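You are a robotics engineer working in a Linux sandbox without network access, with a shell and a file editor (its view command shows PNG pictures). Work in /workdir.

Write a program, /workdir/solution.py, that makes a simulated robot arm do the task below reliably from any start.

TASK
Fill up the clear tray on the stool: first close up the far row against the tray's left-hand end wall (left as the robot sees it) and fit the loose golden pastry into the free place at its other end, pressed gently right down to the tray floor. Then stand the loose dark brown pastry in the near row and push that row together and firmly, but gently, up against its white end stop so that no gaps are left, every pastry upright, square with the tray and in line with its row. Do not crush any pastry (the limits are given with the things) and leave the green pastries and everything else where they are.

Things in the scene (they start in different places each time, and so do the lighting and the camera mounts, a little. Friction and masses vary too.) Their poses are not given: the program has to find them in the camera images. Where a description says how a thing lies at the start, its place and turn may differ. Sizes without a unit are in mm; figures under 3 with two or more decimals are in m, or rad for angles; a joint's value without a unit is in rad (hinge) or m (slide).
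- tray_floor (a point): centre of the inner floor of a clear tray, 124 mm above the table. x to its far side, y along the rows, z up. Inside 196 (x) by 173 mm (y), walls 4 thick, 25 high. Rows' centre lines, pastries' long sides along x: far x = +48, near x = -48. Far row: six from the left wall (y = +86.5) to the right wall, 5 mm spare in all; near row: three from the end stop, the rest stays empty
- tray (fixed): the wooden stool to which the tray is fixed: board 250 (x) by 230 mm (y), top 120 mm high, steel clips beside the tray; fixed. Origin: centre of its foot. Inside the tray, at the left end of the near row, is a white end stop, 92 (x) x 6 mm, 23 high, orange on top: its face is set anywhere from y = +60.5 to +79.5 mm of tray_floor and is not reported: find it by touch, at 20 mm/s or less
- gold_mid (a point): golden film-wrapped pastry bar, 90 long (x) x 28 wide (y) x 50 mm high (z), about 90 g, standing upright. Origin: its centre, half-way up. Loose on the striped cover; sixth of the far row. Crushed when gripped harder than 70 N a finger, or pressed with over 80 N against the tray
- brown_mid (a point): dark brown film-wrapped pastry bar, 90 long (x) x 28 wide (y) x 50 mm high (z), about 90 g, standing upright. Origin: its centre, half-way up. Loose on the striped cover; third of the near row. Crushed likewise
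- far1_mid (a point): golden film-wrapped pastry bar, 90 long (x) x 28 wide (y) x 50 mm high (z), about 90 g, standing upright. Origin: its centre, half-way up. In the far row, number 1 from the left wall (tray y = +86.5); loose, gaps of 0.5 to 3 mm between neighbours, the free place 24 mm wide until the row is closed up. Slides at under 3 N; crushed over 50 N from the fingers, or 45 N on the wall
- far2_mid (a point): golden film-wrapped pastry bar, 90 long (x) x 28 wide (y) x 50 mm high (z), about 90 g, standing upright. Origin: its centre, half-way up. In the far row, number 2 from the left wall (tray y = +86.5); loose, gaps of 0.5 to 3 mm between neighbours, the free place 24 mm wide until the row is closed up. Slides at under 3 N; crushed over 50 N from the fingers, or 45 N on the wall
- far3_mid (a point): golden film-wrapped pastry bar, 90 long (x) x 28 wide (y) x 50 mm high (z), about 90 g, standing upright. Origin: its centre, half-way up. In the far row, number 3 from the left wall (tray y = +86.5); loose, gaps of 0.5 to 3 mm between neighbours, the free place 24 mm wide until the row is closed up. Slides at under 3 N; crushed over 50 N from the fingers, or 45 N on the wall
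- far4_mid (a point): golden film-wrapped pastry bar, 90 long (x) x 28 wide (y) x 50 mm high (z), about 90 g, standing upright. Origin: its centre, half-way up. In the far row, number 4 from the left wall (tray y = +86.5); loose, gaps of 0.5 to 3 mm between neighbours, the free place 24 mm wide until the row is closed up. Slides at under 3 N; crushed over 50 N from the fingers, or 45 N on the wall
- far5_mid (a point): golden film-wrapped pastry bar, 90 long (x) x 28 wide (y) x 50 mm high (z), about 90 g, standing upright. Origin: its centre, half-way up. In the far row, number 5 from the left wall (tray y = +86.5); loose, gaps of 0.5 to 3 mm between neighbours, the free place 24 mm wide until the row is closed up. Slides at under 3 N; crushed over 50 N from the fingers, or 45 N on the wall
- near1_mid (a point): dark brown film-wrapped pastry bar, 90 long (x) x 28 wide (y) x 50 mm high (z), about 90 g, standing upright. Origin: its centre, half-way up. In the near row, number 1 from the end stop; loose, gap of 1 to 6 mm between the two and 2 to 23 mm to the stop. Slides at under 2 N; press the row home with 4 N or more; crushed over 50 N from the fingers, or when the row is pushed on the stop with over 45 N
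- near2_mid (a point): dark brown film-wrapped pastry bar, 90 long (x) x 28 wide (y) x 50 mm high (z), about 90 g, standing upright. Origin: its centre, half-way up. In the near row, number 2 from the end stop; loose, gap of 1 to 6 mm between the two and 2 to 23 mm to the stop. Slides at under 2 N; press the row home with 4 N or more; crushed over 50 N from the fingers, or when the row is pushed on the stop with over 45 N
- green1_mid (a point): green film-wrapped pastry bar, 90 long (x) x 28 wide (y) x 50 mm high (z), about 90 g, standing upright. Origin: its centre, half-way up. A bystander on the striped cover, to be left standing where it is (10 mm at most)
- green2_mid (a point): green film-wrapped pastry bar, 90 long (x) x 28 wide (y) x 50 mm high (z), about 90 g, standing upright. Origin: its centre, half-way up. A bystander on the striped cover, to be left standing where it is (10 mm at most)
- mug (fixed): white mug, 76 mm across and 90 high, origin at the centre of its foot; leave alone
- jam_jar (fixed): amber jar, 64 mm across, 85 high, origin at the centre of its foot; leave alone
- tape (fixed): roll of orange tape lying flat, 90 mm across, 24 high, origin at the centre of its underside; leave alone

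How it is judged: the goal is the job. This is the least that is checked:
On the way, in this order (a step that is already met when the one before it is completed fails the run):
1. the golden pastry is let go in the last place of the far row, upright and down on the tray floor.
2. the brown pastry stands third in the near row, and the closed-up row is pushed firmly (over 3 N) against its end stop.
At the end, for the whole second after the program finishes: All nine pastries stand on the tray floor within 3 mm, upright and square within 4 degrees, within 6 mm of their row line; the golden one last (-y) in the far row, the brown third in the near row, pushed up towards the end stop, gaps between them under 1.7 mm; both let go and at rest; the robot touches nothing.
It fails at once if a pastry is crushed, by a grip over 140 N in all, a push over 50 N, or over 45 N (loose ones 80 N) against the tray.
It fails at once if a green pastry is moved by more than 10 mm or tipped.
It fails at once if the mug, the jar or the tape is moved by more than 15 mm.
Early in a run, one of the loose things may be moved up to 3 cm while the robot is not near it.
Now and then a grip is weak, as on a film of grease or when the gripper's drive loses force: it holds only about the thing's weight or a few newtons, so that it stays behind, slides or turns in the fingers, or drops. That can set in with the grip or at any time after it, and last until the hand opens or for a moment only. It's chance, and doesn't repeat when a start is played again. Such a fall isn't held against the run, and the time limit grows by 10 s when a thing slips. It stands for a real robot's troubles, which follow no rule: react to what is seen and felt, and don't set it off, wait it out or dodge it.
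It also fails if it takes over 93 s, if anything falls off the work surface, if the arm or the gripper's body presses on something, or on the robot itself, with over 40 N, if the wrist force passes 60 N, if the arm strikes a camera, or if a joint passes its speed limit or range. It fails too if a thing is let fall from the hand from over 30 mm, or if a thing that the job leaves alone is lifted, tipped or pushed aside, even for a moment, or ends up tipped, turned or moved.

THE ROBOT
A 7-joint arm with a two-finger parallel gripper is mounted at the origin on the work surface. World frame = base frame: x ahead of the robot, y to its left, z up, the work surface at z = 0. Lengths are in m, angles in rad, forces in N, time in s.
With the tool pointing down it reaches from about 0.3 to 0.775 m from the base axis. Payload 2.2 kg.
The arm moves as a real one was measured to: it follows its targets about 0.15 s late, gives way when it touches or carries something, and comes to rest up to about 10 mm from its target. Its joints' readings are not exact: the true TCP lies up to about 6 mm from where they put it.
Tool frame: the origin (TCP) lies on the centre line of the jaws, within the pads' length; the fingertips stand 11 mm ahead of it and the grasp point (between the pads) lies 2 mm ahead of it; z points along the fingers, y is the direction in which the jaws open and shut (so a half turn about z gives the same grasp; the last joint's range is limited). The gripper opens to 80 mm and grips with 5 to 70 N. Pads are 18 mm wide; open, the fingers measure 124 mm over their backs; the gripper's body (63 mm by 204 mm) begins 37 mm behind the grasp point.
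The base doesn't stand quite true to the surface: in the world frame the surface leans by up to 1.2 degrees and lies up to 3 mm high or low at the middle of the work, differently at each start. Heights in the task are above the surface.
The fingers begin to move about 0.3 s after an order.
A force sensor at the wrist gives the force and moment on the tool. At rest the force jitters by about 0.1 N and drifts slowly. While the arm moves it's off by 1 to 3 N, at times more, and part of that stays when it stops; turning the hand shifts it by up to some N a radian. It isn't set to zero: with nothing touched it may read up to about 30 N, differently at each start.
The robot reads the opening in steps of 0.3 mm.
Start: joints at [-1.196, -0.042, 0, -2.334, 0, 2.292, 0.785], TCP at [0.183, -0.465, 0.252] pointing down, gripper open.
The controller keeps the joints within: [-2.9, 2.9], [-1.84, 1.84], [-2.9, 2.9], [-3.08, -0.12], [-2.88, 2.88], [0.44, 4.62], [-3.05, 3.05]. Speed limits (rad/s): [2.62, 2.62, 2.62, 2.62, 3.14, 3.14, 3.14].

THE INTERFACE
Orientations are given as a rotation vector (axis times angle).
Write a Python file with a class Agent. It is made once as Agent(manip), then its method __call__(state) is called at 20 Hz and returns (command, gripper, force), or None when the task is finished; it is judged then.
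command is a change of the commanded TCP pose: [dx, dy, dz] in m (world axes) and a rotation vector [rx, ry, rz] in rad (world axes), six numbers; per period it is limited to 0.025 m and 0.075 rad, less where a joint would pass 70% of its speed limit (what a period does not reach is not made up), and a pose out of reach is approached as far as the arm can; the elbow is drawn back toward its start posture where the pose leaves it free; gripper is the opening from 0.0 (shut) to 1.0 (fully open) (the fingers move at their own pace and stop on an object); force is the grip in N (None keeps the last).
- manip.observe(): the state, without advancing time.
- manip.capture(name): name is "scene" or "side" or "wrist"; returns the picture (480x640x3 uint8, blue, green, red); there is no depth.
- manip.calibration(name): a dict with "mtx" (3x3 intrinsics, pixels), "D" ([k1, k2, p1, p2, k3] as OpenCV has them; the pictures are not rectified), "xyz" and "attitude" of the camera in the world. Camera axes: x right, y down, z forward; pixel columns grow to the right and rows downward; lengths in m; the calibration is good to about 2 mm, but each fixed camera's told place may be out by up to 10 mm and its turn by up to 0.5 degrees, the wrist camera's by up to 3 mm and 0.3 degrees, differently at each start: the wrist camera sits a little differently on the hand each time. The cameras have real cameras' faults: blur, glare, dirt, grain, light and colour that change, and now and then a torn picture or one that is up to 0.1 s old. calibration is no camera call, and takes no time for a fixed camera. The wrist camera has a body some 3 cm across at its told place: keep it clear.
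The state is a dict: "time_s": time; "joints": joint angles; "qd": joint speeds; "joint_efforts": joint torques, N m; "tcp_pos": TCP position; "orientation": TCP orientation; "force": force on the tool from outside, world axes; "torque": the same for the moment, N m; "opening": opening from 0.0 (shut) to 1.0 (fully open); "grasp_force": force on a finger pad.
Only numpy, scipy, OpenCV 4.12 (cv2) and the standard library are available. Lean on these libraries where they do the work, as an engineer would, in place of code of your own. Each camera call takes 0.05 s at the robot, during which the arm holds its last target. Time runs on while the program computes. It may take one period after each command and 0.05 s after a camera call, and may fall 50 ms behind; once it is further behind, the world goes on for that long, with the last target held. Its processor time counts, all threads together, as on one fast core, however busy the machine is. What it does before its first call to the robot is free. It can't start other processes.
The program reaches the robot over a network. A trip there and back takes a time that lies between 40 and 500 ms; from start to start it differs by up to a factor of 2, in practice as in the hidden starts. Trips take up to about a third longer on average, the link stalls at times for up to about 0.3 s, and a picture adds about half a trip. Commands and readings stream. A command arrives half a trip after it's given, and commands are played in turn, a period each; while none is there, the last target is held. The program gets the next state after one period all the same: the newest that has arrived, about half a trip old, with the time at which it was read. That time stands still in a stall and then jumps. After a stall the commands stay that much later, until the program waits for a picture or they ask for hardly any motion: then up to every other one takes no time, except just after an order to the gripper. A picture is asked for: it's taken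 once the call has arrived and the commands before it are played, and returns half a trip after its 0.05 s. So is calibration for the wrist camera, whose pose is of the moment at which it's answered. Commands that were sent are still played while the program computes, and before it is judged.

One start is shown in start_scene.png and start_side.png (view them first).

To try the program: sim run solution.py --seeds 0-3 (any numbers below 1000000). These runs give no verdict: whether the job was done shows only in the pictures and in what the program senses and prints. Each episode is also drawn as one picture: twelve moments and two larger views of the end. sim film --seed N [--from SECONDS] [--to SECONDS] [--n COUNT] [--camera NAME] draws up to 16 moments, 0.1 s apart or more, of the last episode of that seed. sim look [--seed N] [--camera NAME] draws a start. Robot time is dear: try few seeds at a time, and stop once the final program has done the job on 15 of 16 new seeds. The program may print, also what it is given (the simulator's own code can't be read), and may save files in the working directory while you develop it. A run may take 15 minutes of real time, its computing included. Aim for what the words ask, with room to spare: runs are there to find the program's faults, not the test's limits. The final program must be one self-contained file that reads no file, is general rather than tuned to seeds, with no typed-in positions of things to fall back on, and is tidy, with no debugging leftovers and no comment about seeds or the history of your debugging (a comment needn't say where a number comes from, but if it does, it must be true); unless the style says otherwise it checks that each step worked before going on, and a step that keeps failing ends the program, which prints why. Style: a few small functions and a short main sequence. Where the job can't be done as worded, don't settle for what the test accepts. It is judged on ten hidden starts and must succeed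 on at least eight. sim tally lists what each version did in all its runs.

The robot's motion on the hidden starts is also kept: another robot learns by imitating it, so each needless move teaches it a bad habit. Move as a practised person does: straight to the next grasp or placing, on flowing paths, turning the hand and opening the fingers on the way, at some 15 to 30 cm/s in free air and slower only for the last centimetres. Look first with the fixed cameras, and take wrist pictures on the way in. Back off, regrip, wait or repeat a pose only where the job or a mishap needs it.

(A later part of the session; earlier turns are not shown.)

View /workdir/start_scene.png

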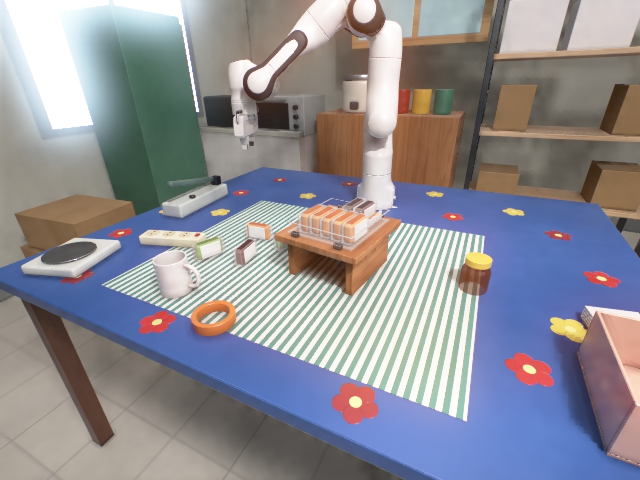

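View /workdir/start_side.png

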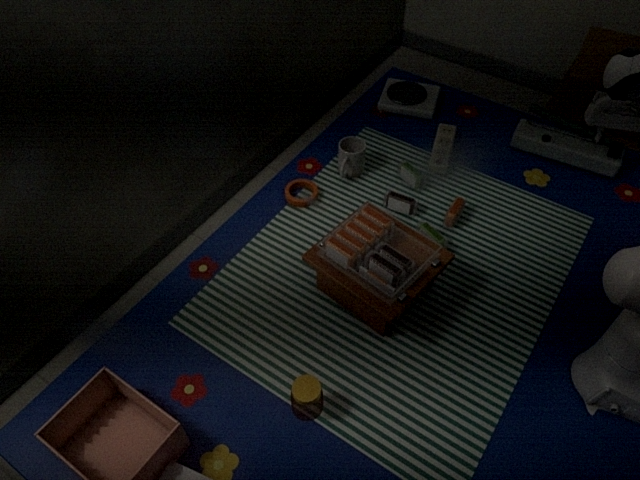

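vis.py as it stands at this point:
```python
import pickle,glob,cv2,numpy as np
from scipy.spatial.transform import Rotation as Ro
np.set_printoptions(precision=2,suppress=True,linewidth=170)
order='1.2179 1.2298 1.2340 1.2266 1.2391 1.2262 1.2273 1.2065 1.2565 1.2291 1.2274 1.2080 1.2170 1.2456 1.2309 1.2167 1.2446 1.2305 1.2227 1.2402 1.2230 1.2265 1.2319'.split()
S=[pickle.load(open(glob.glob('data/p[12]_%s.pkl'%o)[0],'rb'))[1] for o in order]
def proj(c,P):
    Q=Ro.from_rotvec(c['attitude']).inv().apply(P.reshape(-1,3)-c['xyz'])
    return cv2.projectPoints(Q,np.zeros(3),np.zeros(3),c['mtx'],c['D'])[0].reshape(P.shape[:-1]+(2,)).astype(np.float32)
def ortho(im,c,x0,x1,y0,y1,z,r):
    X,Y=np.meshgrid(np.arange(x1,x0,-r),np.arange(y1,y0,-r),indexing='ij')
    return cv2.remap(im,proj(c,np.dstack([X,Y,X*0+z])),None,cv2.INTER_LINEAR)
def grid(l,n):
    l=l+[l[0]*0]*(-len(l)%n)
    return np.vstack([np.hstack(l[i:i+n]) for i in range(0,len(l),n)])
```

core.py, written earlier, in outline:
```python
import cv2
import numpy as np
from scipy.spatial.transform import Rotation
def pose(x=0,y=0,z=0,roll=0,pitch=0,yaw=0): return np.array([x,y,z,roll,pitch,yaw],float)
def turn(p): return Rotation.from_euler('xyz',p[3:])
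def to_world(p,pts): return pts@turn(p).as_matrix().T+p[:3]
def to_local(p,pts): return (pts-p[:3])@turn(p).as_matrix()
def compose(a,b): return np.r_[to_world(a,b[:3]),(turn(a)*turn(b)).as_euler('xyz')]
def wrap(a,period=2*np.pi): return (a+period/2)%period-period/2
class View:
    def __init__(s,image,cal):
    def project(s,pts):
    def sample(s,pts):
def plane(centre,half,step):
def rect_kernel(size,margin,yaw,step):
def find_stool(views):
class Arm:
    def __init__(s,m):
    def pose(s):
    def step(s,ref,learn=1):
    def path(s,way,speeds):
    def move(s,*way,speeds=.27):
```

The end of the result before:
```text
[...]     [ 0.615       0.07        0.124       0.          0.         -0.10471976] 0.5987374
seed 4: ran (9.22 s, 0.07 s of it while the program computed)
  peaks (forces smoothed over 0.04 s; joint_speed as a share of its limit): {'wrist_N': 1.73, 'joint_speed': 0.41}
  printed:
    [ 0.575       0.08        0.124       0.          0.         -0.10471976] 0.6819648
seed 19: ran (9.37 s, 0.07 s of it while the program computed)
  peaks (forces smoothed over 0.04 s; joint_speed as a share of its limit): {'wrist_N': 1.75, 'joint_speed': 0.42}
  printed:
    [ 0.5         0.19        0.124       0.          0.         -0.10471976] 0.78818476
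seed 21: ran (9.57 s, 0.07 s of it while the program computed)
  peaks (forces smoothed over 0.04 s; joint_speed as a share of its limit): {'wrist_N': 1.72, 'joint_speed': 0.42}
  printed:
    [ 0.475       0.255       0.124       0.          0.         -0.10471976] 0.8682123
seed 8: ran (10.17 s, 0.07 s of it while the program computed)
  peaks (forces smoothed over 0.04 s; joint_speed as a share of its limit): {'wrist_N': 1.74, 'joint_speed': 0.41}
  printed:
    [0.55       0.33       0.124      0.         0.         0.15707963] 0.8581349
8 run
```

```bash
cd /workdir; cat > a5.py <<'E'
from vis import *
P=[pickle.load(open('data/p3_%s.pkl'%order[k],'rb')) for k in (15,12,7,11,4,19,21,8)]
for j,n in ((3,'a'),(4,'b'),(5,'c')): cv2.imwrite(f'pics/{n}.png',grid([p[1][j][1] for p in P],3))
for st,ref,trim,p in P[0][0][::3]: print('%.2f'%st['time_s'],ref[:3]*1e3,(p-ref)[:3]*1e3,np.degrees(p-ref)[3:],trim[:3]*1e3,np.degrees(trim[3:]),st['joints'][[2,4,6]])
print(P[-1][1][4][3]['joints'])
E
python3 a5.py
```

View /workdir/pics/a.png

View /workdir/pics/b.png

View /workdir/pics/c.png

```text
0.00 [ 182.78 -464.16  251.28] [-0.17 -0.07 -0.06] [-0.    0.    0.01] [0.01 0.01 0.  ] [ 0. -0. -0.] [ 0.   -0.    0.79]
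0.58 [ 189.38 -461.38  253.75] [-6.75 -2.84 -2.53] [-0.    0.    0.31] [0.21 0.09 0.08] [ 0.   -0.   -0.01] [ 0.   -0.    0.79]
0.73 [ 212.97 -451.4   262.58] [-29.67 -12.56 -11.36] [-0.    0.01  1.48] [0.42 0.21 0.21] [ 0.   -0.   -0.04] [ 0.   -0.    0.79]
0.88 [ 247.27 -436.89  275.41] [-51.65 -23.32 -22.89] [-0.04 -0.15  3.09] [0.5  0.36 0.5 ] [ 0.    0.01 -0.13] [0.02 0.   0.81]
1.03 [ 282.53 -421.98  288.61] [-53.2  -27.68 -27.22] [-0.07 -0.76  4.02] [0.51 0.47 0.69] [ 0.01  0.08 -0.2 ] [0.05 0.   0.89]
1.18 [ 317.8  -407.06  301.81] [-49.68 -25.62 -25.12] [-0.12 -1.07  4.39] [0.51 0.54 0.81] [ 0.02  0.19 -0.28] [ 0.09 -0.    1.  ]
1.33 [ 353.06 -392.15  315.01] [-50.92 -24.15 -23.14] [-0.13 -1.25  4.39] [0.5  0.58 0.88] [ 0.04  0.31 -0.36] [ 0.13 -0.    1.1 ]
1.48 [ 388.33 -377.23  328.21] [-53.87 -22.45 -21.22] [-0.04 -1.45  4.28] [0.51 0.6  0.93] [ 0.04  0.46 -0.44] [0.16 0.   1.2 ]
1.63 [ 423.59 -362.32  341.4 ] [-56.29 -19.72 -18.31] [ 0.2  -1.69  4.17] [0.52 0.58 0.93] [ 0.03  0.63 -0.52] [0.19 0.   1.3 ]
1.78 [ 458.69 -347.47  354.54] [-57.24 -18.21 -17.82] [ 0.61 -1.62  4.01] [0.53 0.53 0.9 ] [-0.01  0.81 -0.58] [ 0.21 -0.    1.39]
1.93 [ 487.36 -335.35  365.27] [-51.02 -14.94 -16.29] [ 1.12 -1.21  3.51] [0.55 0.47 0.88] [-0.11  0.95 -0.65] [ 0.23 -0.    1.49]
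2.08 [ 499.04 -330.41  369.64] [-28.94  -4.74  -8.63] [ 1.61 -0.55  2.31] [0.58 0.37 0.88] [-0.29  1.05 -0.72] [ 0.25 -0.    1.58]
2.23 [ 500. -330.  370.] [-6.69  4.31 -1.34] [1.64 0.17 1.01] [ 0.66 -0.21  0.84] [-0.65  1.05 -0.86] [ 0.25 -0.    1.64]
2.54 [ 500.72 -326.72  369.35] [-0.86 -2.3  -0.77] [ 0.75  1.03 -0.07] [ 0.72 -0.87  1.1 ] [-0.94  0.82 -0.89] [ 0.24 -0.01  1.66]
2.69 [ 505.01 -307.31  365.49] [ -5.14 -21.47   3.55] [0.59 1.07 0.39] [ 0.84 -0.9   1.39] [-1.14  0.5  -0.82] [ 0.24 -0.01  1.67]
2.84 [ 512.87 -271.77  358.44] [ -8.86 -49.15  10.05] [0.35 1.15 1.29] [ 0.74 -0.88  1.4 ] [-1.25  0.24 -0.78] [ 0.23 -0.01  1.69]
2.99 [ 521.45 -232.94  350.73] [ -6.61 -62.37  11.04] [-0.39  1.64  2.01] [ 0.49 -0.85  1.35] [-1.24  0.04 -0.8 ] [ 0.23 -0.01  1.74]
3.14 [ 530.03 -194.12  343.02] [ -4.54 -60.04   8.65] [-1.74  2.27  2.41] [ 0.21 -0.84  1.44] [-1.1  -0.18 -0.83] [ 0.25 -0.01  1.82]
3.29 [ 538.6  -155.3   335.31] [ -6.06 -57.51  10.11] [-2.49  2.14  2.52] [-0.03 -0.84  1.51] [-0.86 -0.42 -0.88] [ 0.26 -0.01  1.91]
3.44 [ 547.18 -116.47  327.6 ] [ -8.54 -57.75  11.27] [-2.57  1.64  2.49] [-0.2  -0.84  1.52] [-0.59 -0.61 -0.92] [ 0.28 -0.01  2.  ]
3.59 [555.76 -77.65 319.89] [-10.19 -57.51  10.86] [-2.42  1.26  2.45] [-0.3  -0.84  1.53] [-0.33 -0.75 -0.97] [ 0.3  -0.01  2.09]
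3.74 [564.34 -38.83 312.19] [-11.81 -56.84  10.76] [-2.16  1.03  2.36] [-0.35 -0.84  1.55] [-0.09 -0.87 -1.01] [ 0.32 -0.01  2.18]
3.89 [572.92  -0.   304.48] [-15.28 -56.73  12.9 ] [-1.79  0.68  2.26] [-0.3  -0.84  1.53] [ 0.11 -0.95 -1.04] [ 0.33 -0.02  2.28]
4.04 [581.5   38.82 296.77] [-19.2  -57.13  15.66] [-1.37  0.23  2.19] [-0.11 -0.84  1.38] [ 0.27 -0.99 -1.07] [ 0.35 -0.03  2.37]
4.19 [589.58  75.4  289.5 ] [-22.08 -55.73  14.24] [-1.   -0.08  2.07] [ 0.19 -0.83  1.23] [ 0.38 -0.99 -1.1 ] [ 0.36 -0.04  2.47]
4.34 [594.55  97.89 285.04] [-20.31 -40.87  10.18] [-0.72 -0.25  1.57] [ 0.63 -0.83  1.11] [ 0.47 -0.97 -1.13] [ 0.36 -0.06  2.57]
4.49 [595.69 103.04 284.02] [-14.22 -14.11   4.68] [-0.6  -0.35  0.68] [ 1.58 -0.82  0.91] [ 0.57 -0.92 -1.16] [ 0.36 -0.08  2.65]
4.64 [595.71 103.13 284.  ] [-8.67  0.57  0.68] [-0.59 -0.38 -0.05] [ 3.73 -0.95  0.7 ] [ 0.73 -0.82 -1.18] [ 0.36 -0.09  2.7 ]
4.79 [595.71 103.13 284.  ] [-4.59 -1.69  0.04] [-0.47 -0.41 -0.58] [ 5.46 -0.88  0.7 ] [ 0.89 -0.71 -1.05] [ 0.34 -0.09  2.7 ]
5.10 [595.73 103.03 283.84] [-1.49 -2.93  1.19] [-0.17 -0.66 -1.04] [6.25 0.13 0.5 ] [ 0.98 -0.55 -0.82] [ 0.31 -0.09  2.7 ]
5.25 [596.   101.81 281.86] [-1.66 -1.17  3.03] [-0.16 -0.72 -4.54] [6.68 0.87 0.2 ] [ 1.03 -0.34 -0.58] [ 0.3  -0.09  2.7 ]
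5.40 [596.66  98.81 277.01] [-1.74  1.82  7.25] [ -0.07  -0.79 -12.72] [ 6.97  1.45 -0.06] [ 1.06 -0.14 -0.48] [ 0.29 -0.09  2.69]
5.55 [597.47  95.14 271.07] [-1.12  4.38 10.29] [ -0.05  -0.75 -18.75] [ 7.02  1.6  -0.21] [ 1.06 -0.03 -0.47] [ 0.28 -0.09  2.61]
5.70 [598.28  91.46 265.1 ] [ 0.28  4.58 10.49] [ -0.2   -0.62 -20.89] [ 6.94  1.65 -0.29] [ 1.07  0.03 -0.46] [ 0.28 -0.09  2.45]
5.85 [599.1   87.77 259.13] [1.38 4.91 9.78] [ -0.37  -0.44 -21.39] [ 6.76  1.68 -0.34] [ 1.1   0.06 -0.45] [ 0.27 -0.09  2.27]
6.00 [599.91  84.08 253.16] [1.54 5.68 9.6 ] [ -0.48  -0.25 -21.48] [ 6.55  1.68 -0.38] [ 1.13  0.09 -0.45] [ 0.26 -0.09  2.07]
6.15 [600.72  80.4  247.2 ] [1.29 5.72 9.92] [ -0.51  -0.01 -21.48] [ 6.36  1.66 -0.42] [ 1.17  0.1  -0.44] [ 0.26 -0.09  1.88]
6.30 [601.53  76.73 241.25] [ 1.06  5.1  10.01] [ -0.47   0.26 -21.44] [ 6.18  1.67 -0.47] [ 1.21  0.08 -0.43] [ 0.26 -0.09  1.69]
6.45 [602.2   73.68 236.32] [1.05 4.16 8.93] [ -0.36   0.54 -19.59] [ 6.01  1.7  -0.52] [ 1.24  0.05 -0.43] [ 0.26 -0.09  1.49]
6.60 [602.49  72.38 234.21] [1.46 1.87 5.28] [ -0.16   0.78 -13.1 ] [ 5.82  1.74 -0.58] [ 1.26 -0.02 -0.42] [ 0.26 -0.09  1.31]
6.75 [602.52  72.25 234.  ] [ 2.16 -0.21  1.36] [ 0.05  0.89 -5.84] [ 5.44  1.87 -0.68] [ 1.26 -0.17 -0.36] [ 0.26 -0.09  1.17]
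6.90 [602.52  72.25 234.  ] [ 2.54 -0.28  0.27] [ 0.16  0.82 -2.33] [ 4.73  1.98 -0.75] [ 1.23 -0.42  0.07] [ 0.26 -0.09  1.11]
7.05 [602.52  72.25 234.  ] [ 2.88 -0.6  -0.1 ] [ 0.22  0.66 -1.16] [ 3.89  2.11 -0.78] [ 1.17 -0.63  0.51] [ 0.26 -0.09  1.09]
7.20 [602.52  72.25 234.  ] [ 3.01 -1.16 -1.2 ] [ 0.19  0.5  -0.47] [ 3.    2.43 -0.53] [ 1.1  -0.8   0.72] [ 0.26 -0.09  1.07]
7.35 [602.52  72.25 234.  ] [ 3.05 -0.5  -2.24] [ 0.16  0.36 -0.02] [2.09 2.67 0.05] [ 1.05 -0.92  0.76] [ 0.25 -0.09  1.06]
7.50 [602.52  72.25 234.  ] [ 3.18  0.31 -2.88] [0.13 0.26 0.2 ] [1.15 2.64 0.86] [ 1.01 -1.01  0.72] [ 0.23 -0.08  1.06]
7.65 [602.52  72.25 234.  ] [ 3.39  0.6  -3.2 ] [0.1  0.21 0.25] [0.16 2.48 1.8 ] [ 0.98 -1.07  0.65] [ 0.22 -0.08  1.06]
[ 0.16  0.35  0.34 -1.74 -0.14  2.08  2.77]
```

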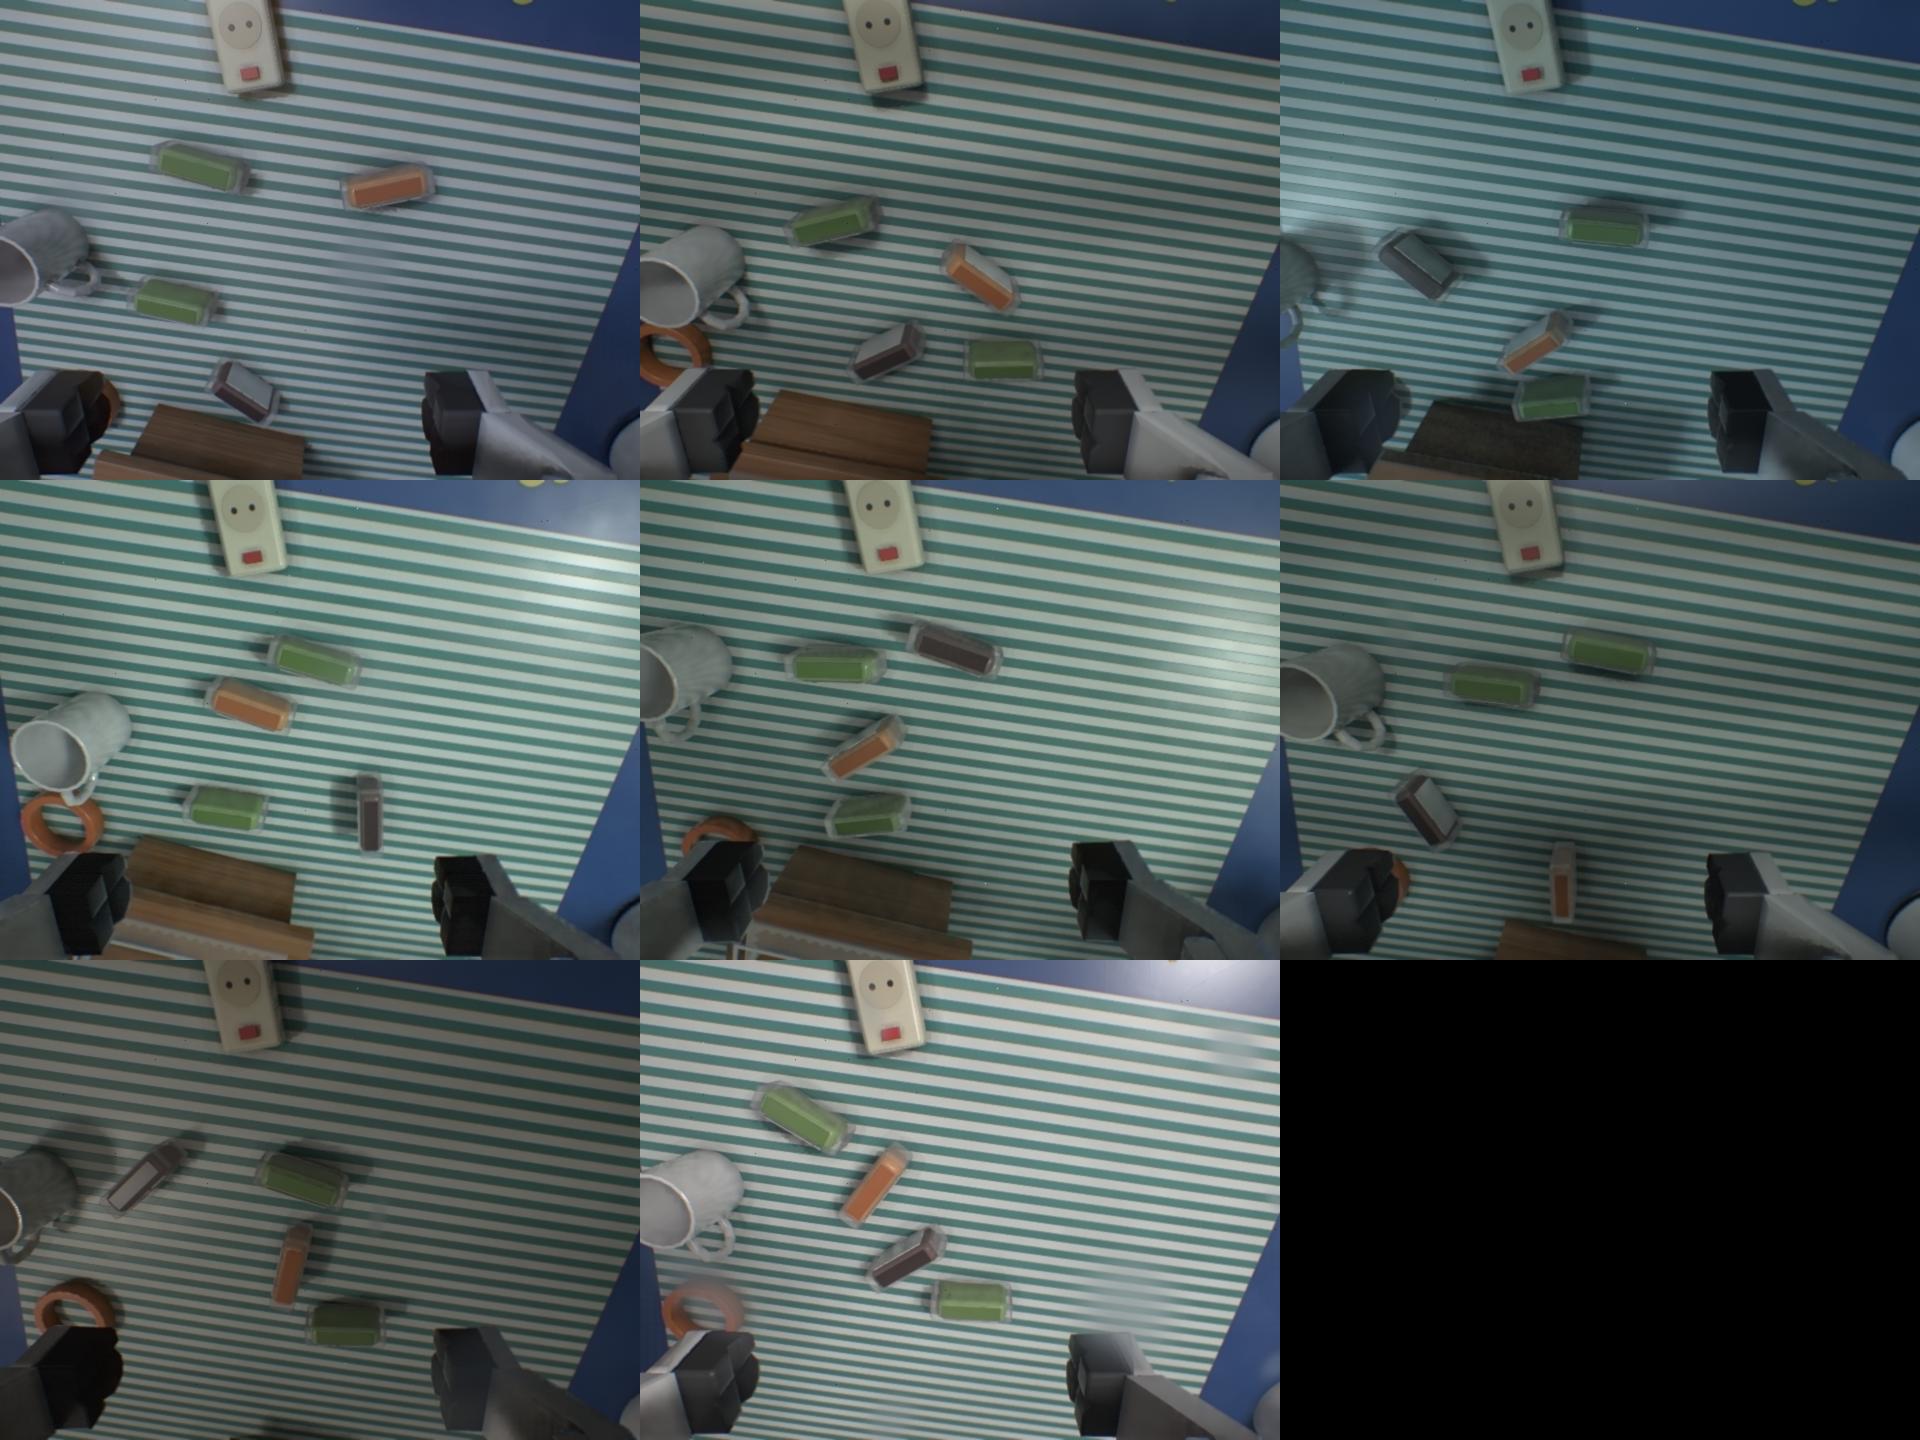

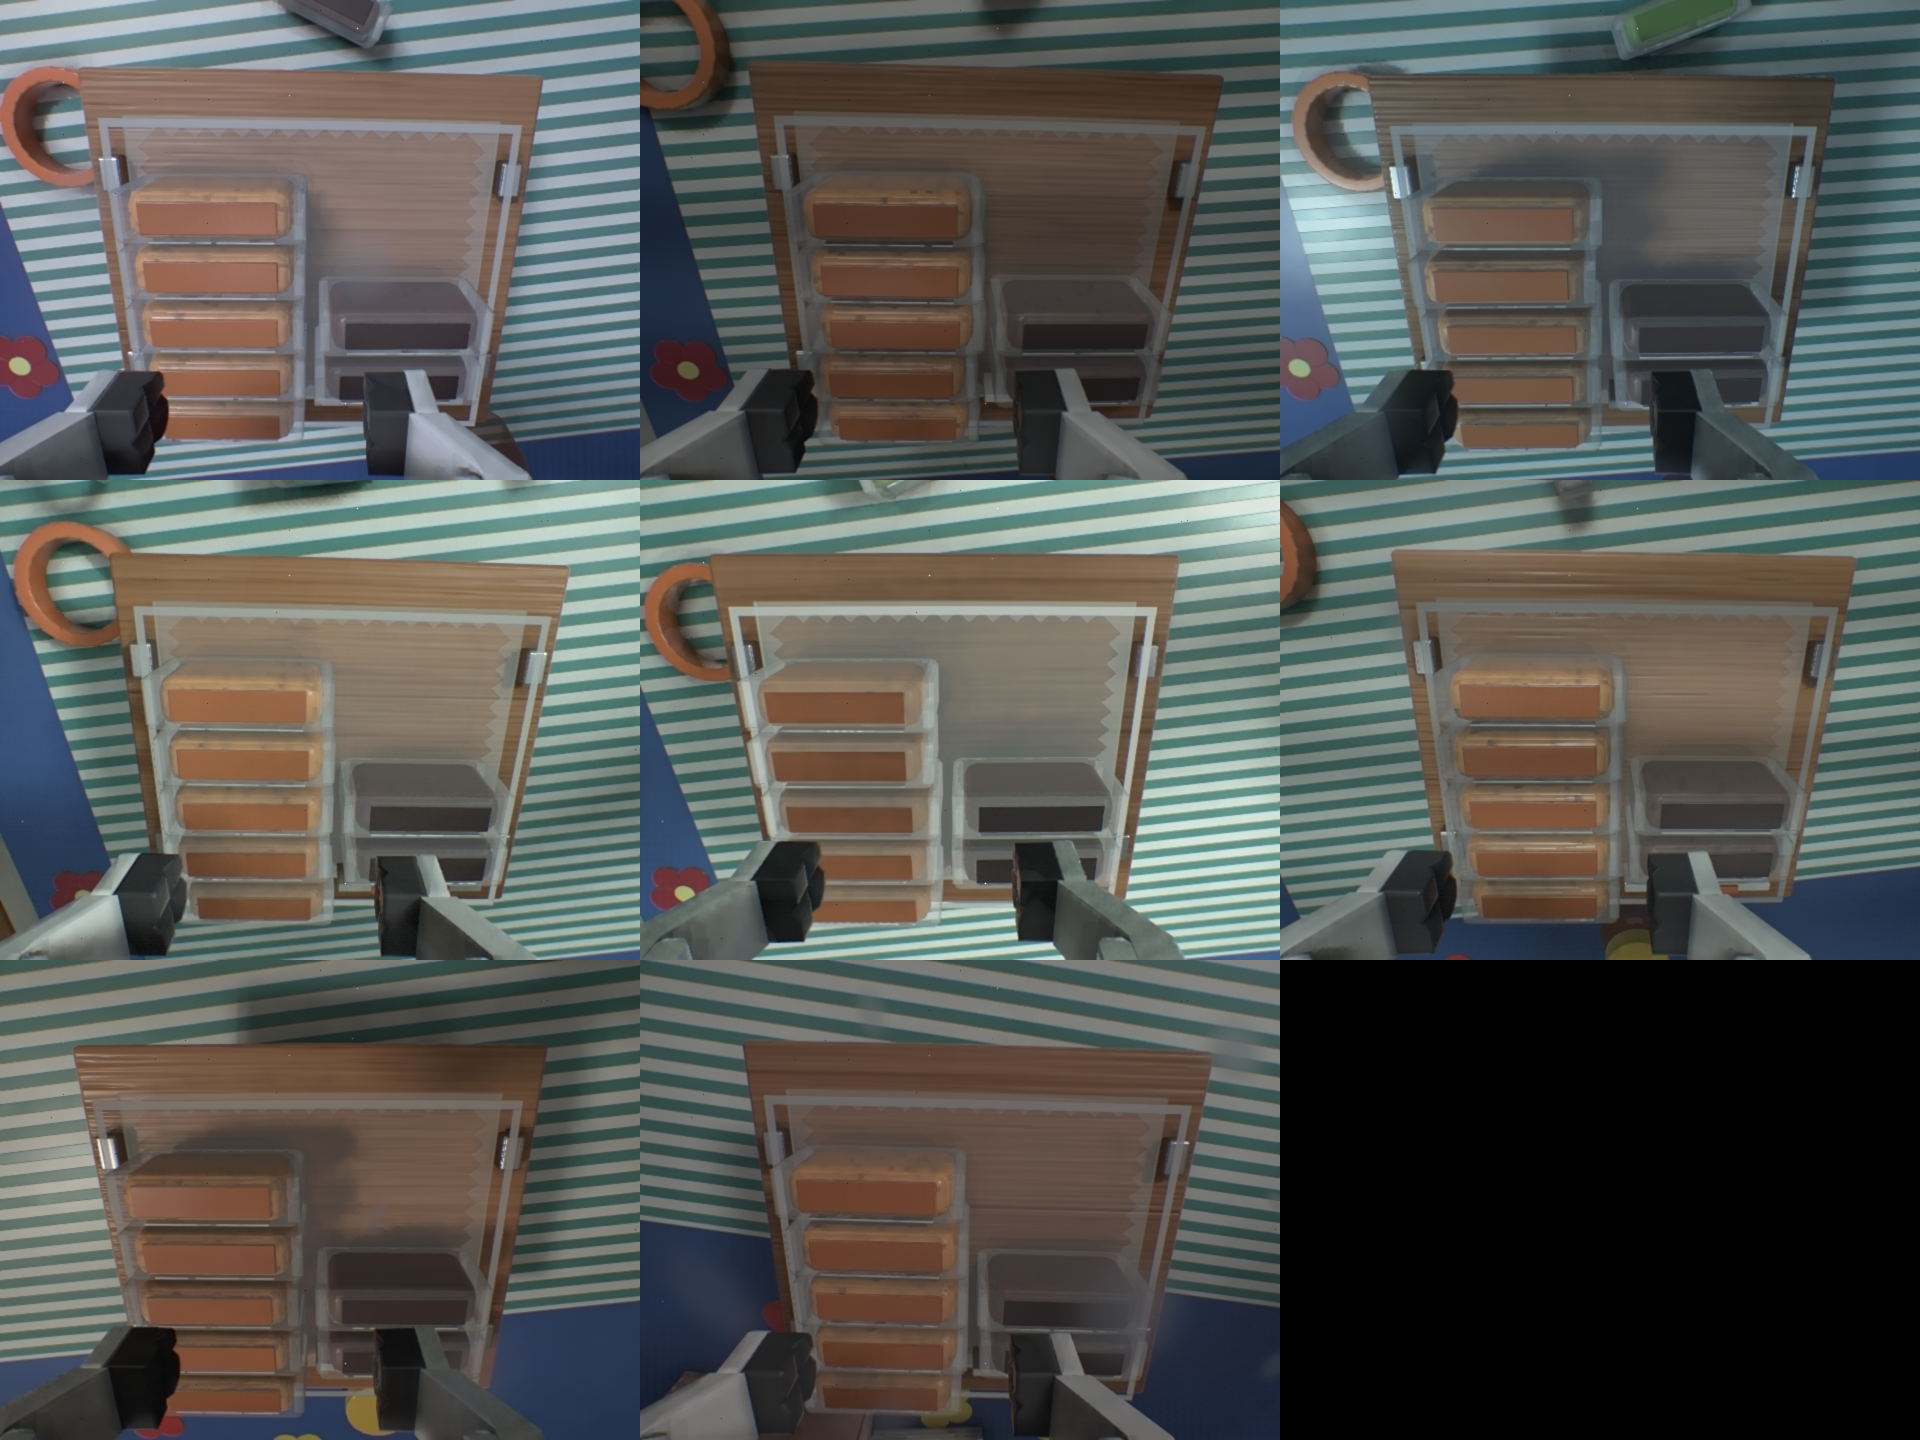

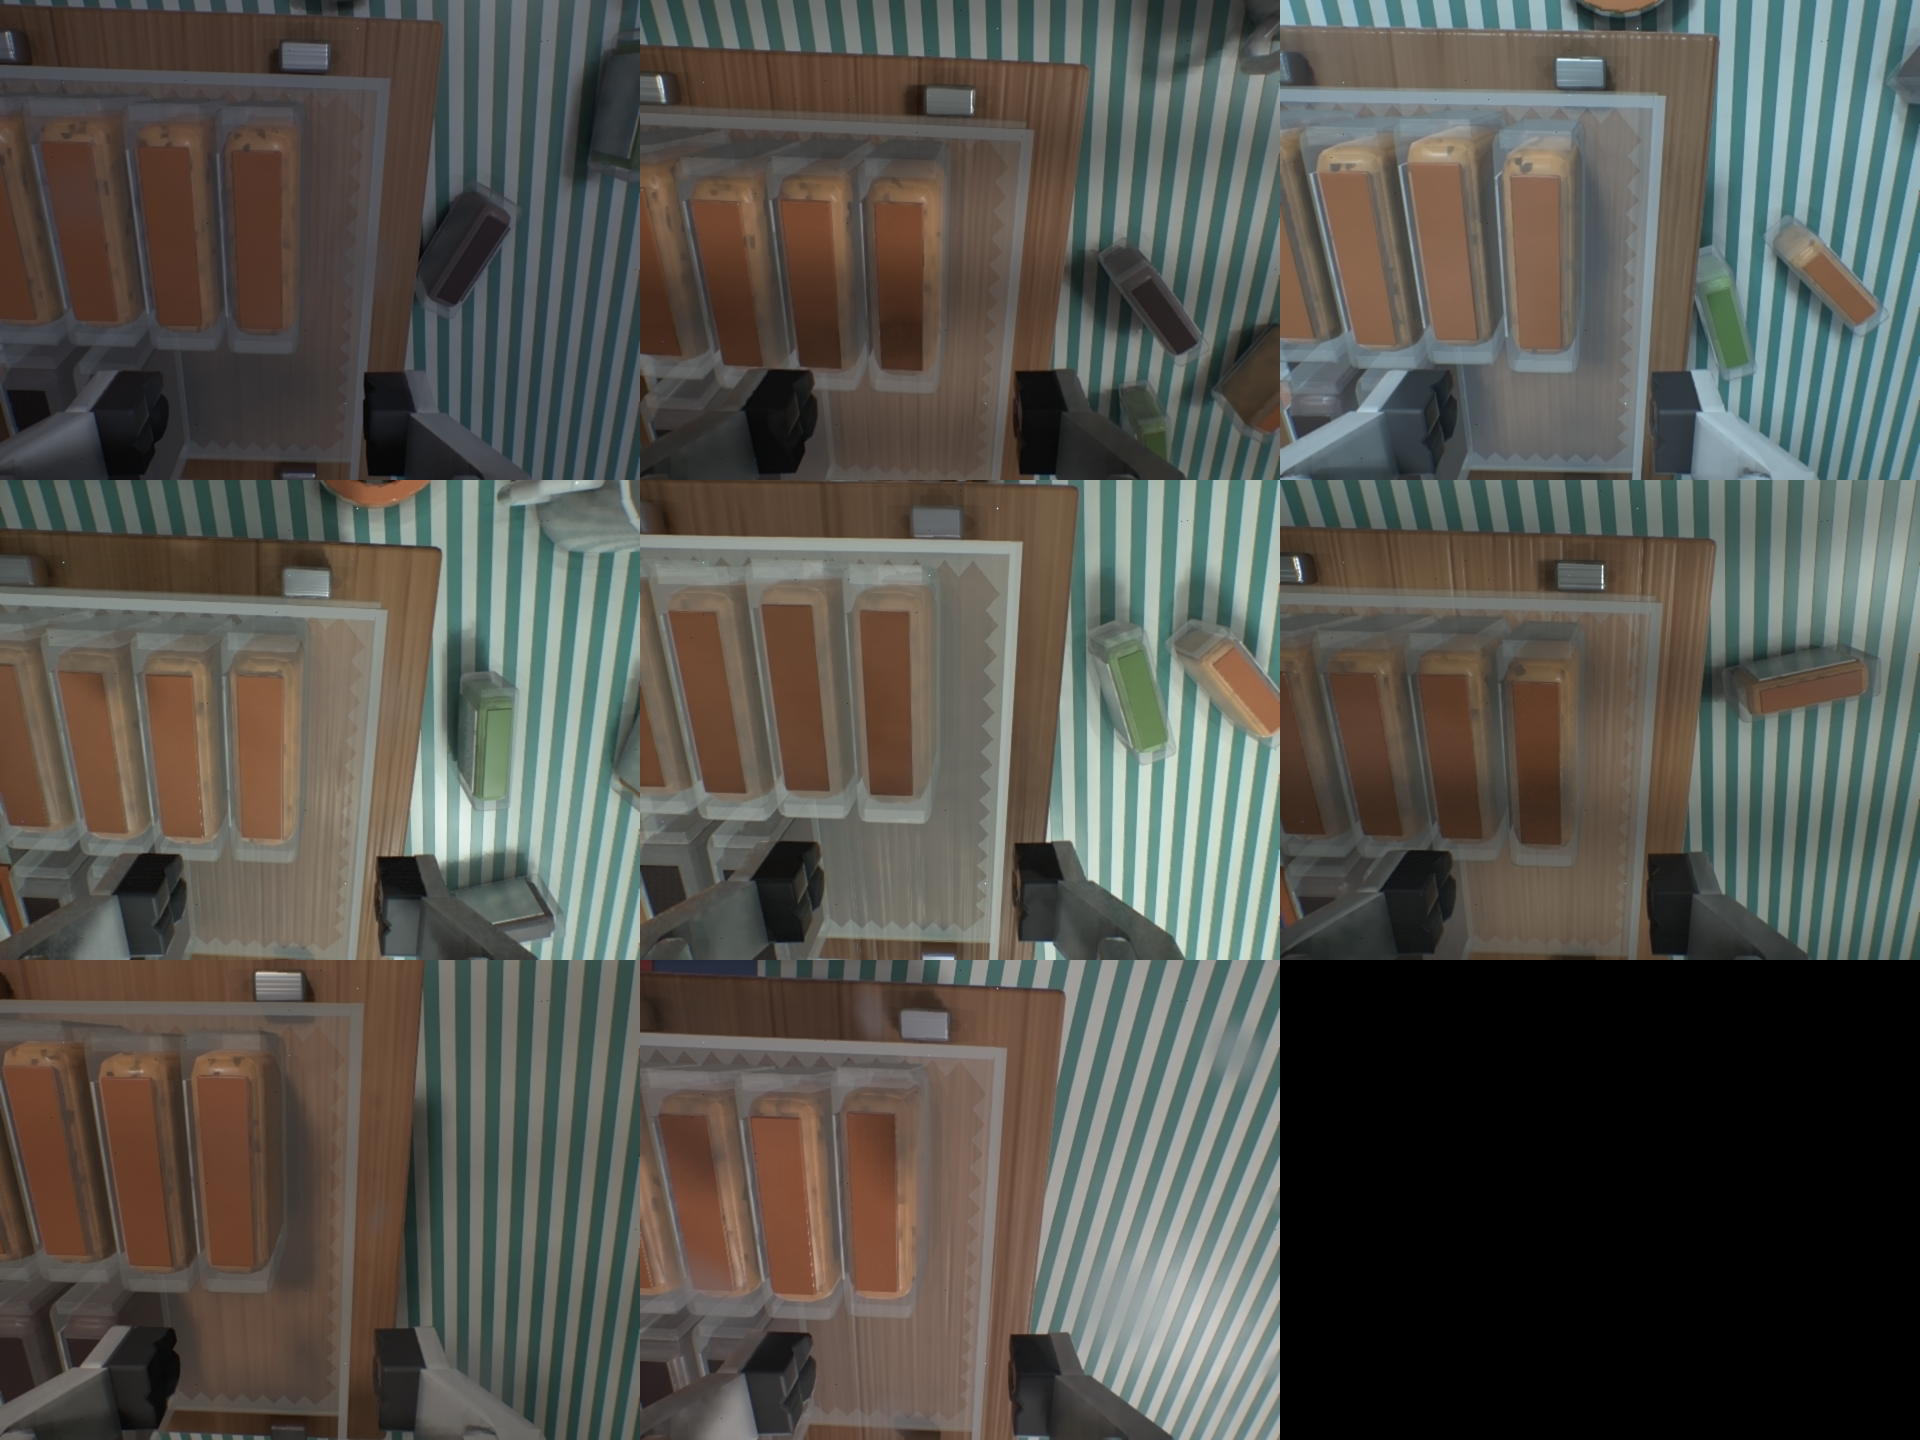

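```bash
cd /workdir; cat > a6.py <<'E'
from vis import *; from core import *
DH=[(0,.333,0),(0,0,-np.pi/2),(0,.316,np.pi/2),(.0825,0,np.pi/2),(-.0825,.384,-np.pi/2),(0,0,np.pi/2),(.088,0,np.pi/2)]
def fk(q):
    T=np.eye(4); o=[];z=[]
    for (a,d,al),t in zip(DH,q):
        c,s,ca,sa=np.cos(t),np.sin(t),np.cos(al),np.sin(al)
        T=T@np.array([[c,-s,0,a],[s*ca,c*ca,-sa,-d*sa],[s*sa,c*sa,ca,d*ca],[0,0,0,1]]); o.append(T[:3,3]); z.append(T[:3,2])
    p=T[:3,3]+T[:3,2]*(.107+.1014)
    return p,np.array([np.r_[np.cross(zz,p-oo),zz] for oo,zz in zip(o,z)]).T
if __name__=='__main__':
 for k in (15,8):
  log=pickle.load(open('data/p3_%s.pkl'%order[k],'rb'))[0]
  t=np.array([l[0]['time_s'] for l in log]); sent=np.array([l[1]+l[2] for l in log])
  for i in list(range(36,len(log),3)):
    st,ref,trim,p=log[i]; x,J=fk(st['joints'])
    s=np.array([np.interp(t[i]-.22,t,c) for c in sent.T])
    e=np.r_[s[:3]-p[:3],(turn(s)*turn(p).inv()).as_rotvec()]
    print('%.2f'%t[i],(np.linalg.pinv(J)@e*1e3).round(1),(st['qd']*1e3).round(0),(x-st['tcp_pos'])*1e3 if i==36 else '')
E
python3 a6.py
```

```text
2.23 [  3.6  37.2  -2.2  56.  -20.6 -53.3  34.3] [ 150.  239.   -0.  381.  -42. -221.  282.] [ 0.01  0.   -0.2 ]
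2.54 [  6.5  16.2  -0.4  31.3 -22.7 -35.9  26.8] [  4.  21. -20.  35.   0. -37.   4.] 
2.69 [  6.6  14.8  -0.1  27.6 -22.5 -31.   25.1] [ 70.  -1. -39.   8. -14. -21.  48.] 
2.84 [  7.6   3.8   0.6   9.5 -24.1 -19.3  29.5] [193.  -0.   0. -26.  -0. -10. 226.] 
2.99 [  7.5 -23.9   1.  -26.7 -22.    5.1  36.6] [ 384.  -15.   27. -171.   -0.   -2.  482.] 
3.14 [  2.9 -43.1  -1.5 -49.7 -17.3  34.3  35.2] [ 380. -120.  105. -265.    0.    0.  591.] 
3.29 [  0.5 -42.5  -2.4 -53.7 -13.7  50.   33.3] [ 334. -158.  110. -299.   -1.  146.  582.] 
3.44 [  1.4 -35.9  -1.1 -47.8 -12.3  51.2  35.2] [ 332. -100.  119. -266.   -1.  200.  594.] 
3.59 [  2.  -31.   -0.6 -40.1 -13.4  47.4  36.9] [ 349.  -24.  123. -187.   -0.  199.  615.] 
3.74 [  2.8 -24.9  -0.5 -31.9 -17.7  42.9  39.1] [ 359.   -1.  112. -134.   -1.  177.  621.] 
3.89 [  4.2  -9.6  -0.1 -18.1 -22.7  38.8  42.2] [371.   1. 100. -95. -43. 153. 638.] 
4.04 [  5.6   8.6  -0.1  -2.3 -26.2  34.   44.7] [388. 103.  86.   2. -81. 146. 656.] 
4.19 [  7.5  21.4  -1.   16.9 -29.   21.8  46.8] [ 403.  192.   60.   51. -111.  155.  656.] 
4.34 [  9.9  29.   -2.6  29.8 -30.5  12.2  47.8] [ 416.  271.   22.  199. -130.   73.  629.] 
4.49 [  9.1  28.   -5.5  30.9 -28.6   9.1  41. ] [ 300.  252.    1.  222. -108.    6.  443.] 
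4.64 [  5.4  17.4  -6.8  21.6 -23.7   9.9  27.9] [134. 118. -95. 121. -26.  -0. 121.] 
4.79 [  7.3  12.3  -3.4  14.9 -20.3  12.4  24. ] [  78.   26. -136.   52.   -1.    0.   -0.] 
5.10 [  5.6  14.1  -0.7  13.4 -11.8  18.6  12.4] [ 74.   5. -60.  10.   1.   1.   0.] 
5.25 [ 4.1 13.8 -0.4 12.7 -9.4 19.8  6.8] [ 48.   2. -52.   4.  -0.  -0.   0.] 
5.40 [  1.3  13.5   1.6  11.3  -5.3  21.4 -13.2] [  63.   19.  -65.    0.   -1.   34. -261.] 
5.55 [ -4.2  12.3   5.2   6.4  -0.2  26.3 -52.2] [   5.   57.  -39.    1.    1.   62. -847.] 
5.70 [ -8.4   8.2   9.2  -0.1   4.2  30.5 -83. ] [   -0.    83.   -49.    -1.    -0.    75. -1180.] 
5.85 [-11.4   3.7  11.2  -5.2   7.8  32.3 -94.7] [    1.    72.   -39.   -15.    -1.    77. -1262.] 
6.00 [-13.9   2.4  11.9  -6.7  10.9  32.9 -99.8] [  -22.    52.   -18.   -31.     0.    74. -1285.] 
6.15 [ -14.8    3.5   12.6   -6.1   12.4   32.7 -101.2] [  -51.    51.    -0.   -33.    -1.    72. -1298.] 
6.30 [ -14.8    4.6   13.5   -5.    12.8   31.7 -100.9] [  -51.    58.     0.   -28.     0.    69. -1299.] 
6.45 [ -14.8    5.2   14.3   -4.1   12.3   30.5 -100.6] [  -46.    63.     0.   -19.    -0.    65. -1290.] 
6.60 [-14.4   5.4  14.4  -3.5  11.1  29.1 -97.1] [  -39.    60.     1.   -11.     1.    56. -1136.] 
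6.75 [-11.7   3.7  12.   -4.   11.1  27.4 -74. ] [ -12.   34.    1.   -1.    1.   35. -653.] 
6.90 [ -8.4   1.7   7.9  -5.8  12.7  27.3 -41.2] [   1.    1.   -1.   -5.    0.   23. -220.] 
7.05 [ -6.   -1.4   6.3  -9.6  13.   28.8 -24.2] [   3.    0.  -15.  -17.    0.   37. -101.] 
7.20 [ -5.2  -5.6   6.7 -13.   13.6  29.2 -20.5] [ 59.  -1. -61. -19.   8.  41. -69.] 
7.35 [ -5.6 -10.2   6.5 -16.6  14.3  29.  -18.9] [ 83.   0. -76. -11.  18.  31. -38.] 
7.50 [ -6.1 -15.    6.3 -20.7  15.   29.1 -17.9] [ 81.   0. -78.  -3.  20.  17. -21.] 
7.65 [ -6.4 -20.    6.3 -25.2  15.6  29.3 -17.1] [ 73.  -3. -77.  -1.  23.   8. -15.] 
2.33 [  5.2  41.2  -1.   62.5 -21.6 -57.   39.6] [ 175.  253.    0.  412.  -38. -235.  312.] [ 0.01  0.   -0.2 ]
2.69 [  6.9  15.7  -0.   30.4 -23.  -34.9  26.8] [  4.  11. -10.  24.  -0. -30.   8.] 
2.84 [  6.5  14.8  -0.1  27.3 -22.7 -30.8  24.9] [ 61.  -1. -38.   8. -16. -18.  31.] 
2.99 [  8.7   0.3   1.9   5.5 -23.6 -18.6  29.4] [160.  -1.   1. -15.  -0. -27. 137.] 
3.14 [  9.9 -35.4   4.2 -39.8 -19.8   5.7  34.9] [ 359.  -67.   19. -204.    0.   -1.  329.] 
3.29 [  5.4 -55.5   2.7 -64.4 -11.9  33.   31.5] [ 367. -229.  109. -349.    0.    0.  431.] 
3.44 [  2.3 -52.2   1.5 -67.2  -4.   54.6  27.2] [ 323. -274.  119. -378.   -1.   83.  420.] 
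3.58 [  3.  -44.5   2.7 -60.5   3.   58.1  27.5] [ 317. -212.  130. -352.    0.  174.  428.] 
3.74 [  3.5 -39.1   3.5 -51.    9.6  53.9  27.7] [ 338. -127.  143. -270.   -0.  187.  459.] 
3.89 [  3.6 -34.4   3.6 -43.1  13.9  49.1  27.3] [ 349.  -65.  144. -185.    0.  167.  476.] 
4.04 [  4.  -28.6   4.  -35.5  15.3  44.9  27.9] [ 355.   -4.  140. -109.   -0.  149.  487.] 
4.19 [  6.2 -17.2   6.3 -24.7  12.6  41.3  33. ] [361.  -0. 131. -76.  -0. 134. 492.] 
4.34 [ 5.5  2.4  5.8 -7.9  5.  36.2 34. ] [370.  32. 122. -21.   0. 118. 497.] 
4.48 [ 6.5 20.8  6.5 11.  -7.8 27.6 39.1] [379. 127. 102.   9.   0. 159. 495.] 
4.64 [  9.1  35.1   6.3  31.3 -26.9  15.2  46.9] [396. 250.  74. 173. -58.  91. 502.] 
4.79 [ 12.9  42.7   4.5  40.8 -35.5   8.5  50.8] [ 422.  335.   44.  292. -154.   27.  526.] 
4.94 [ 17.   47.9   1.3  48.7 -39.2   2.5  51.6] [ 452.  393.    5.  373. -190.    1.  519.] 
5.09 [ 21.3  52.3  -3.   58.3 -41.4  -8.8  50.9] [ 448.  438.    0.  439. -203.    2.  495.] 
5.24 [ 24.1  53.5  -8.5  67.1 -42.  -25.9  46.9] [ 418.  445.  -23.  467. -182.    1.  416.] 
5.39 [ 19.   39.  -11.6  60.  -34.  -40.8  33.5] [ 320.  307. -154.  340.  -80.  -16.  182.] 
5.54 [ 14.1  20.7  -9.4  42.3 -25.4 -39.8  24.5] [ 156.  107. -184.  174.   -1.  -93.   -0.] 
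5.69 [ 14.2  18.3  -5.3  36.4 -20.4 -36.1  19.4] [ 120.   15. -145.   92.    0. -102.   -0.] 
6.04 [  7.7  18.1  -1.7  31.7  -8.9 -30.2   5.2] [ 26.  -0. -30.   3.   0.  -9.  -0.] 
6.19 [  5.4  17.5   0.9  30.3  -5.2 -28.   -6.1] [ 67.   0. -71.  -1.  -1.  -2. -60.] 
6.34 [ -2.7  16.9   6.8  24.8  -1.  -21.4 -48.5] [  41.   22.  -51.   -0.    0.    1. -589.] 
6.49 [ -9.5  14.6  12.5  15.6  -1.5  -7.9 -89.9] [   -0.    55.   -37.    -1.    -1.    -0. -1059.] 
6.64 [ -12.9    9.8   15.     6.1   -3.6    7.7 -107.3] [   -0.    63.   -35.    -2.    -1.     0. -1221.] 
6.79 [ -15.1    6.2   15.4   -1.9   -5.5   24.  -112.5] [  -14.    46.   -17.   -18.     0.     2. -1259.] 
6.94 [ -16.1    5.4   15.6   -6.1   -8.3   33.5 -117.3] [  -48.    36.    -1.   -49.     0.    92. -1280.] 
7.08 [ -14.9    5.4   15.5   -6.3   -9.9   34.2 -113.2] [  -54.    38.     0.   -60.    -1.   118. -1288.] 
7.24 [ -14.4    5.8   15.8   -5.5  -11.4   33.4 -112.8] [  -50.    40.     0.   -57.    -0.   119. -1287.] 
7.38 [ -13.9    6.3   15.9   -4.5  -12.4   32.3 -111.4] [  -48.    42.    -0.   -50.     0.   110. -1249.] 
7.54 [-10.8   5.8  13.4  -3.3 -11.4  29.7 -90.8] [ -30.   33.   -0.  -30.   -0.   80. -898.] 
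7.69 [ -5.8   4.    7.6  -3.1  -7.5  27.3 -50.3] [   1.    4.    2.  -13.   -0.   40. -377.] 
7.84 [ -2.8   3.    3.9  -4.4  -4.2  27.4 -23.9] [  -0.    0.   -8.   -8.    0.   35. -138.] 
7.99 [ -1.9   1.4   4.4  -5.9  -1.5  27.4 -17.9] [  40.   -0.  -56.  -14.   -0.   40. -108.] 
8.14 [ -3.1  -0.8   5.8  -7.4   4.2  26.8 -16.3] [ 82.   0. -84.  -8.  -0.  31. -64.] 
8.29 [ -5.3  -3.4   6.8  -9.6   9.8  26.4 -16.1] [ 91.   0. -90.  -1.  37.  18. -45.] 
8.44 [ -6.1  -6.4   7.  -11.8  11.9  25.8 -15.1] [ 80.  -0. -89.   0.  61.  14. -38.] 
8.59 [ -6.2  -9.7   7.1 -14.   12.6  25.  -14.1] [ 71.  -1. -83.  -1.  64.  10. -30.]
```

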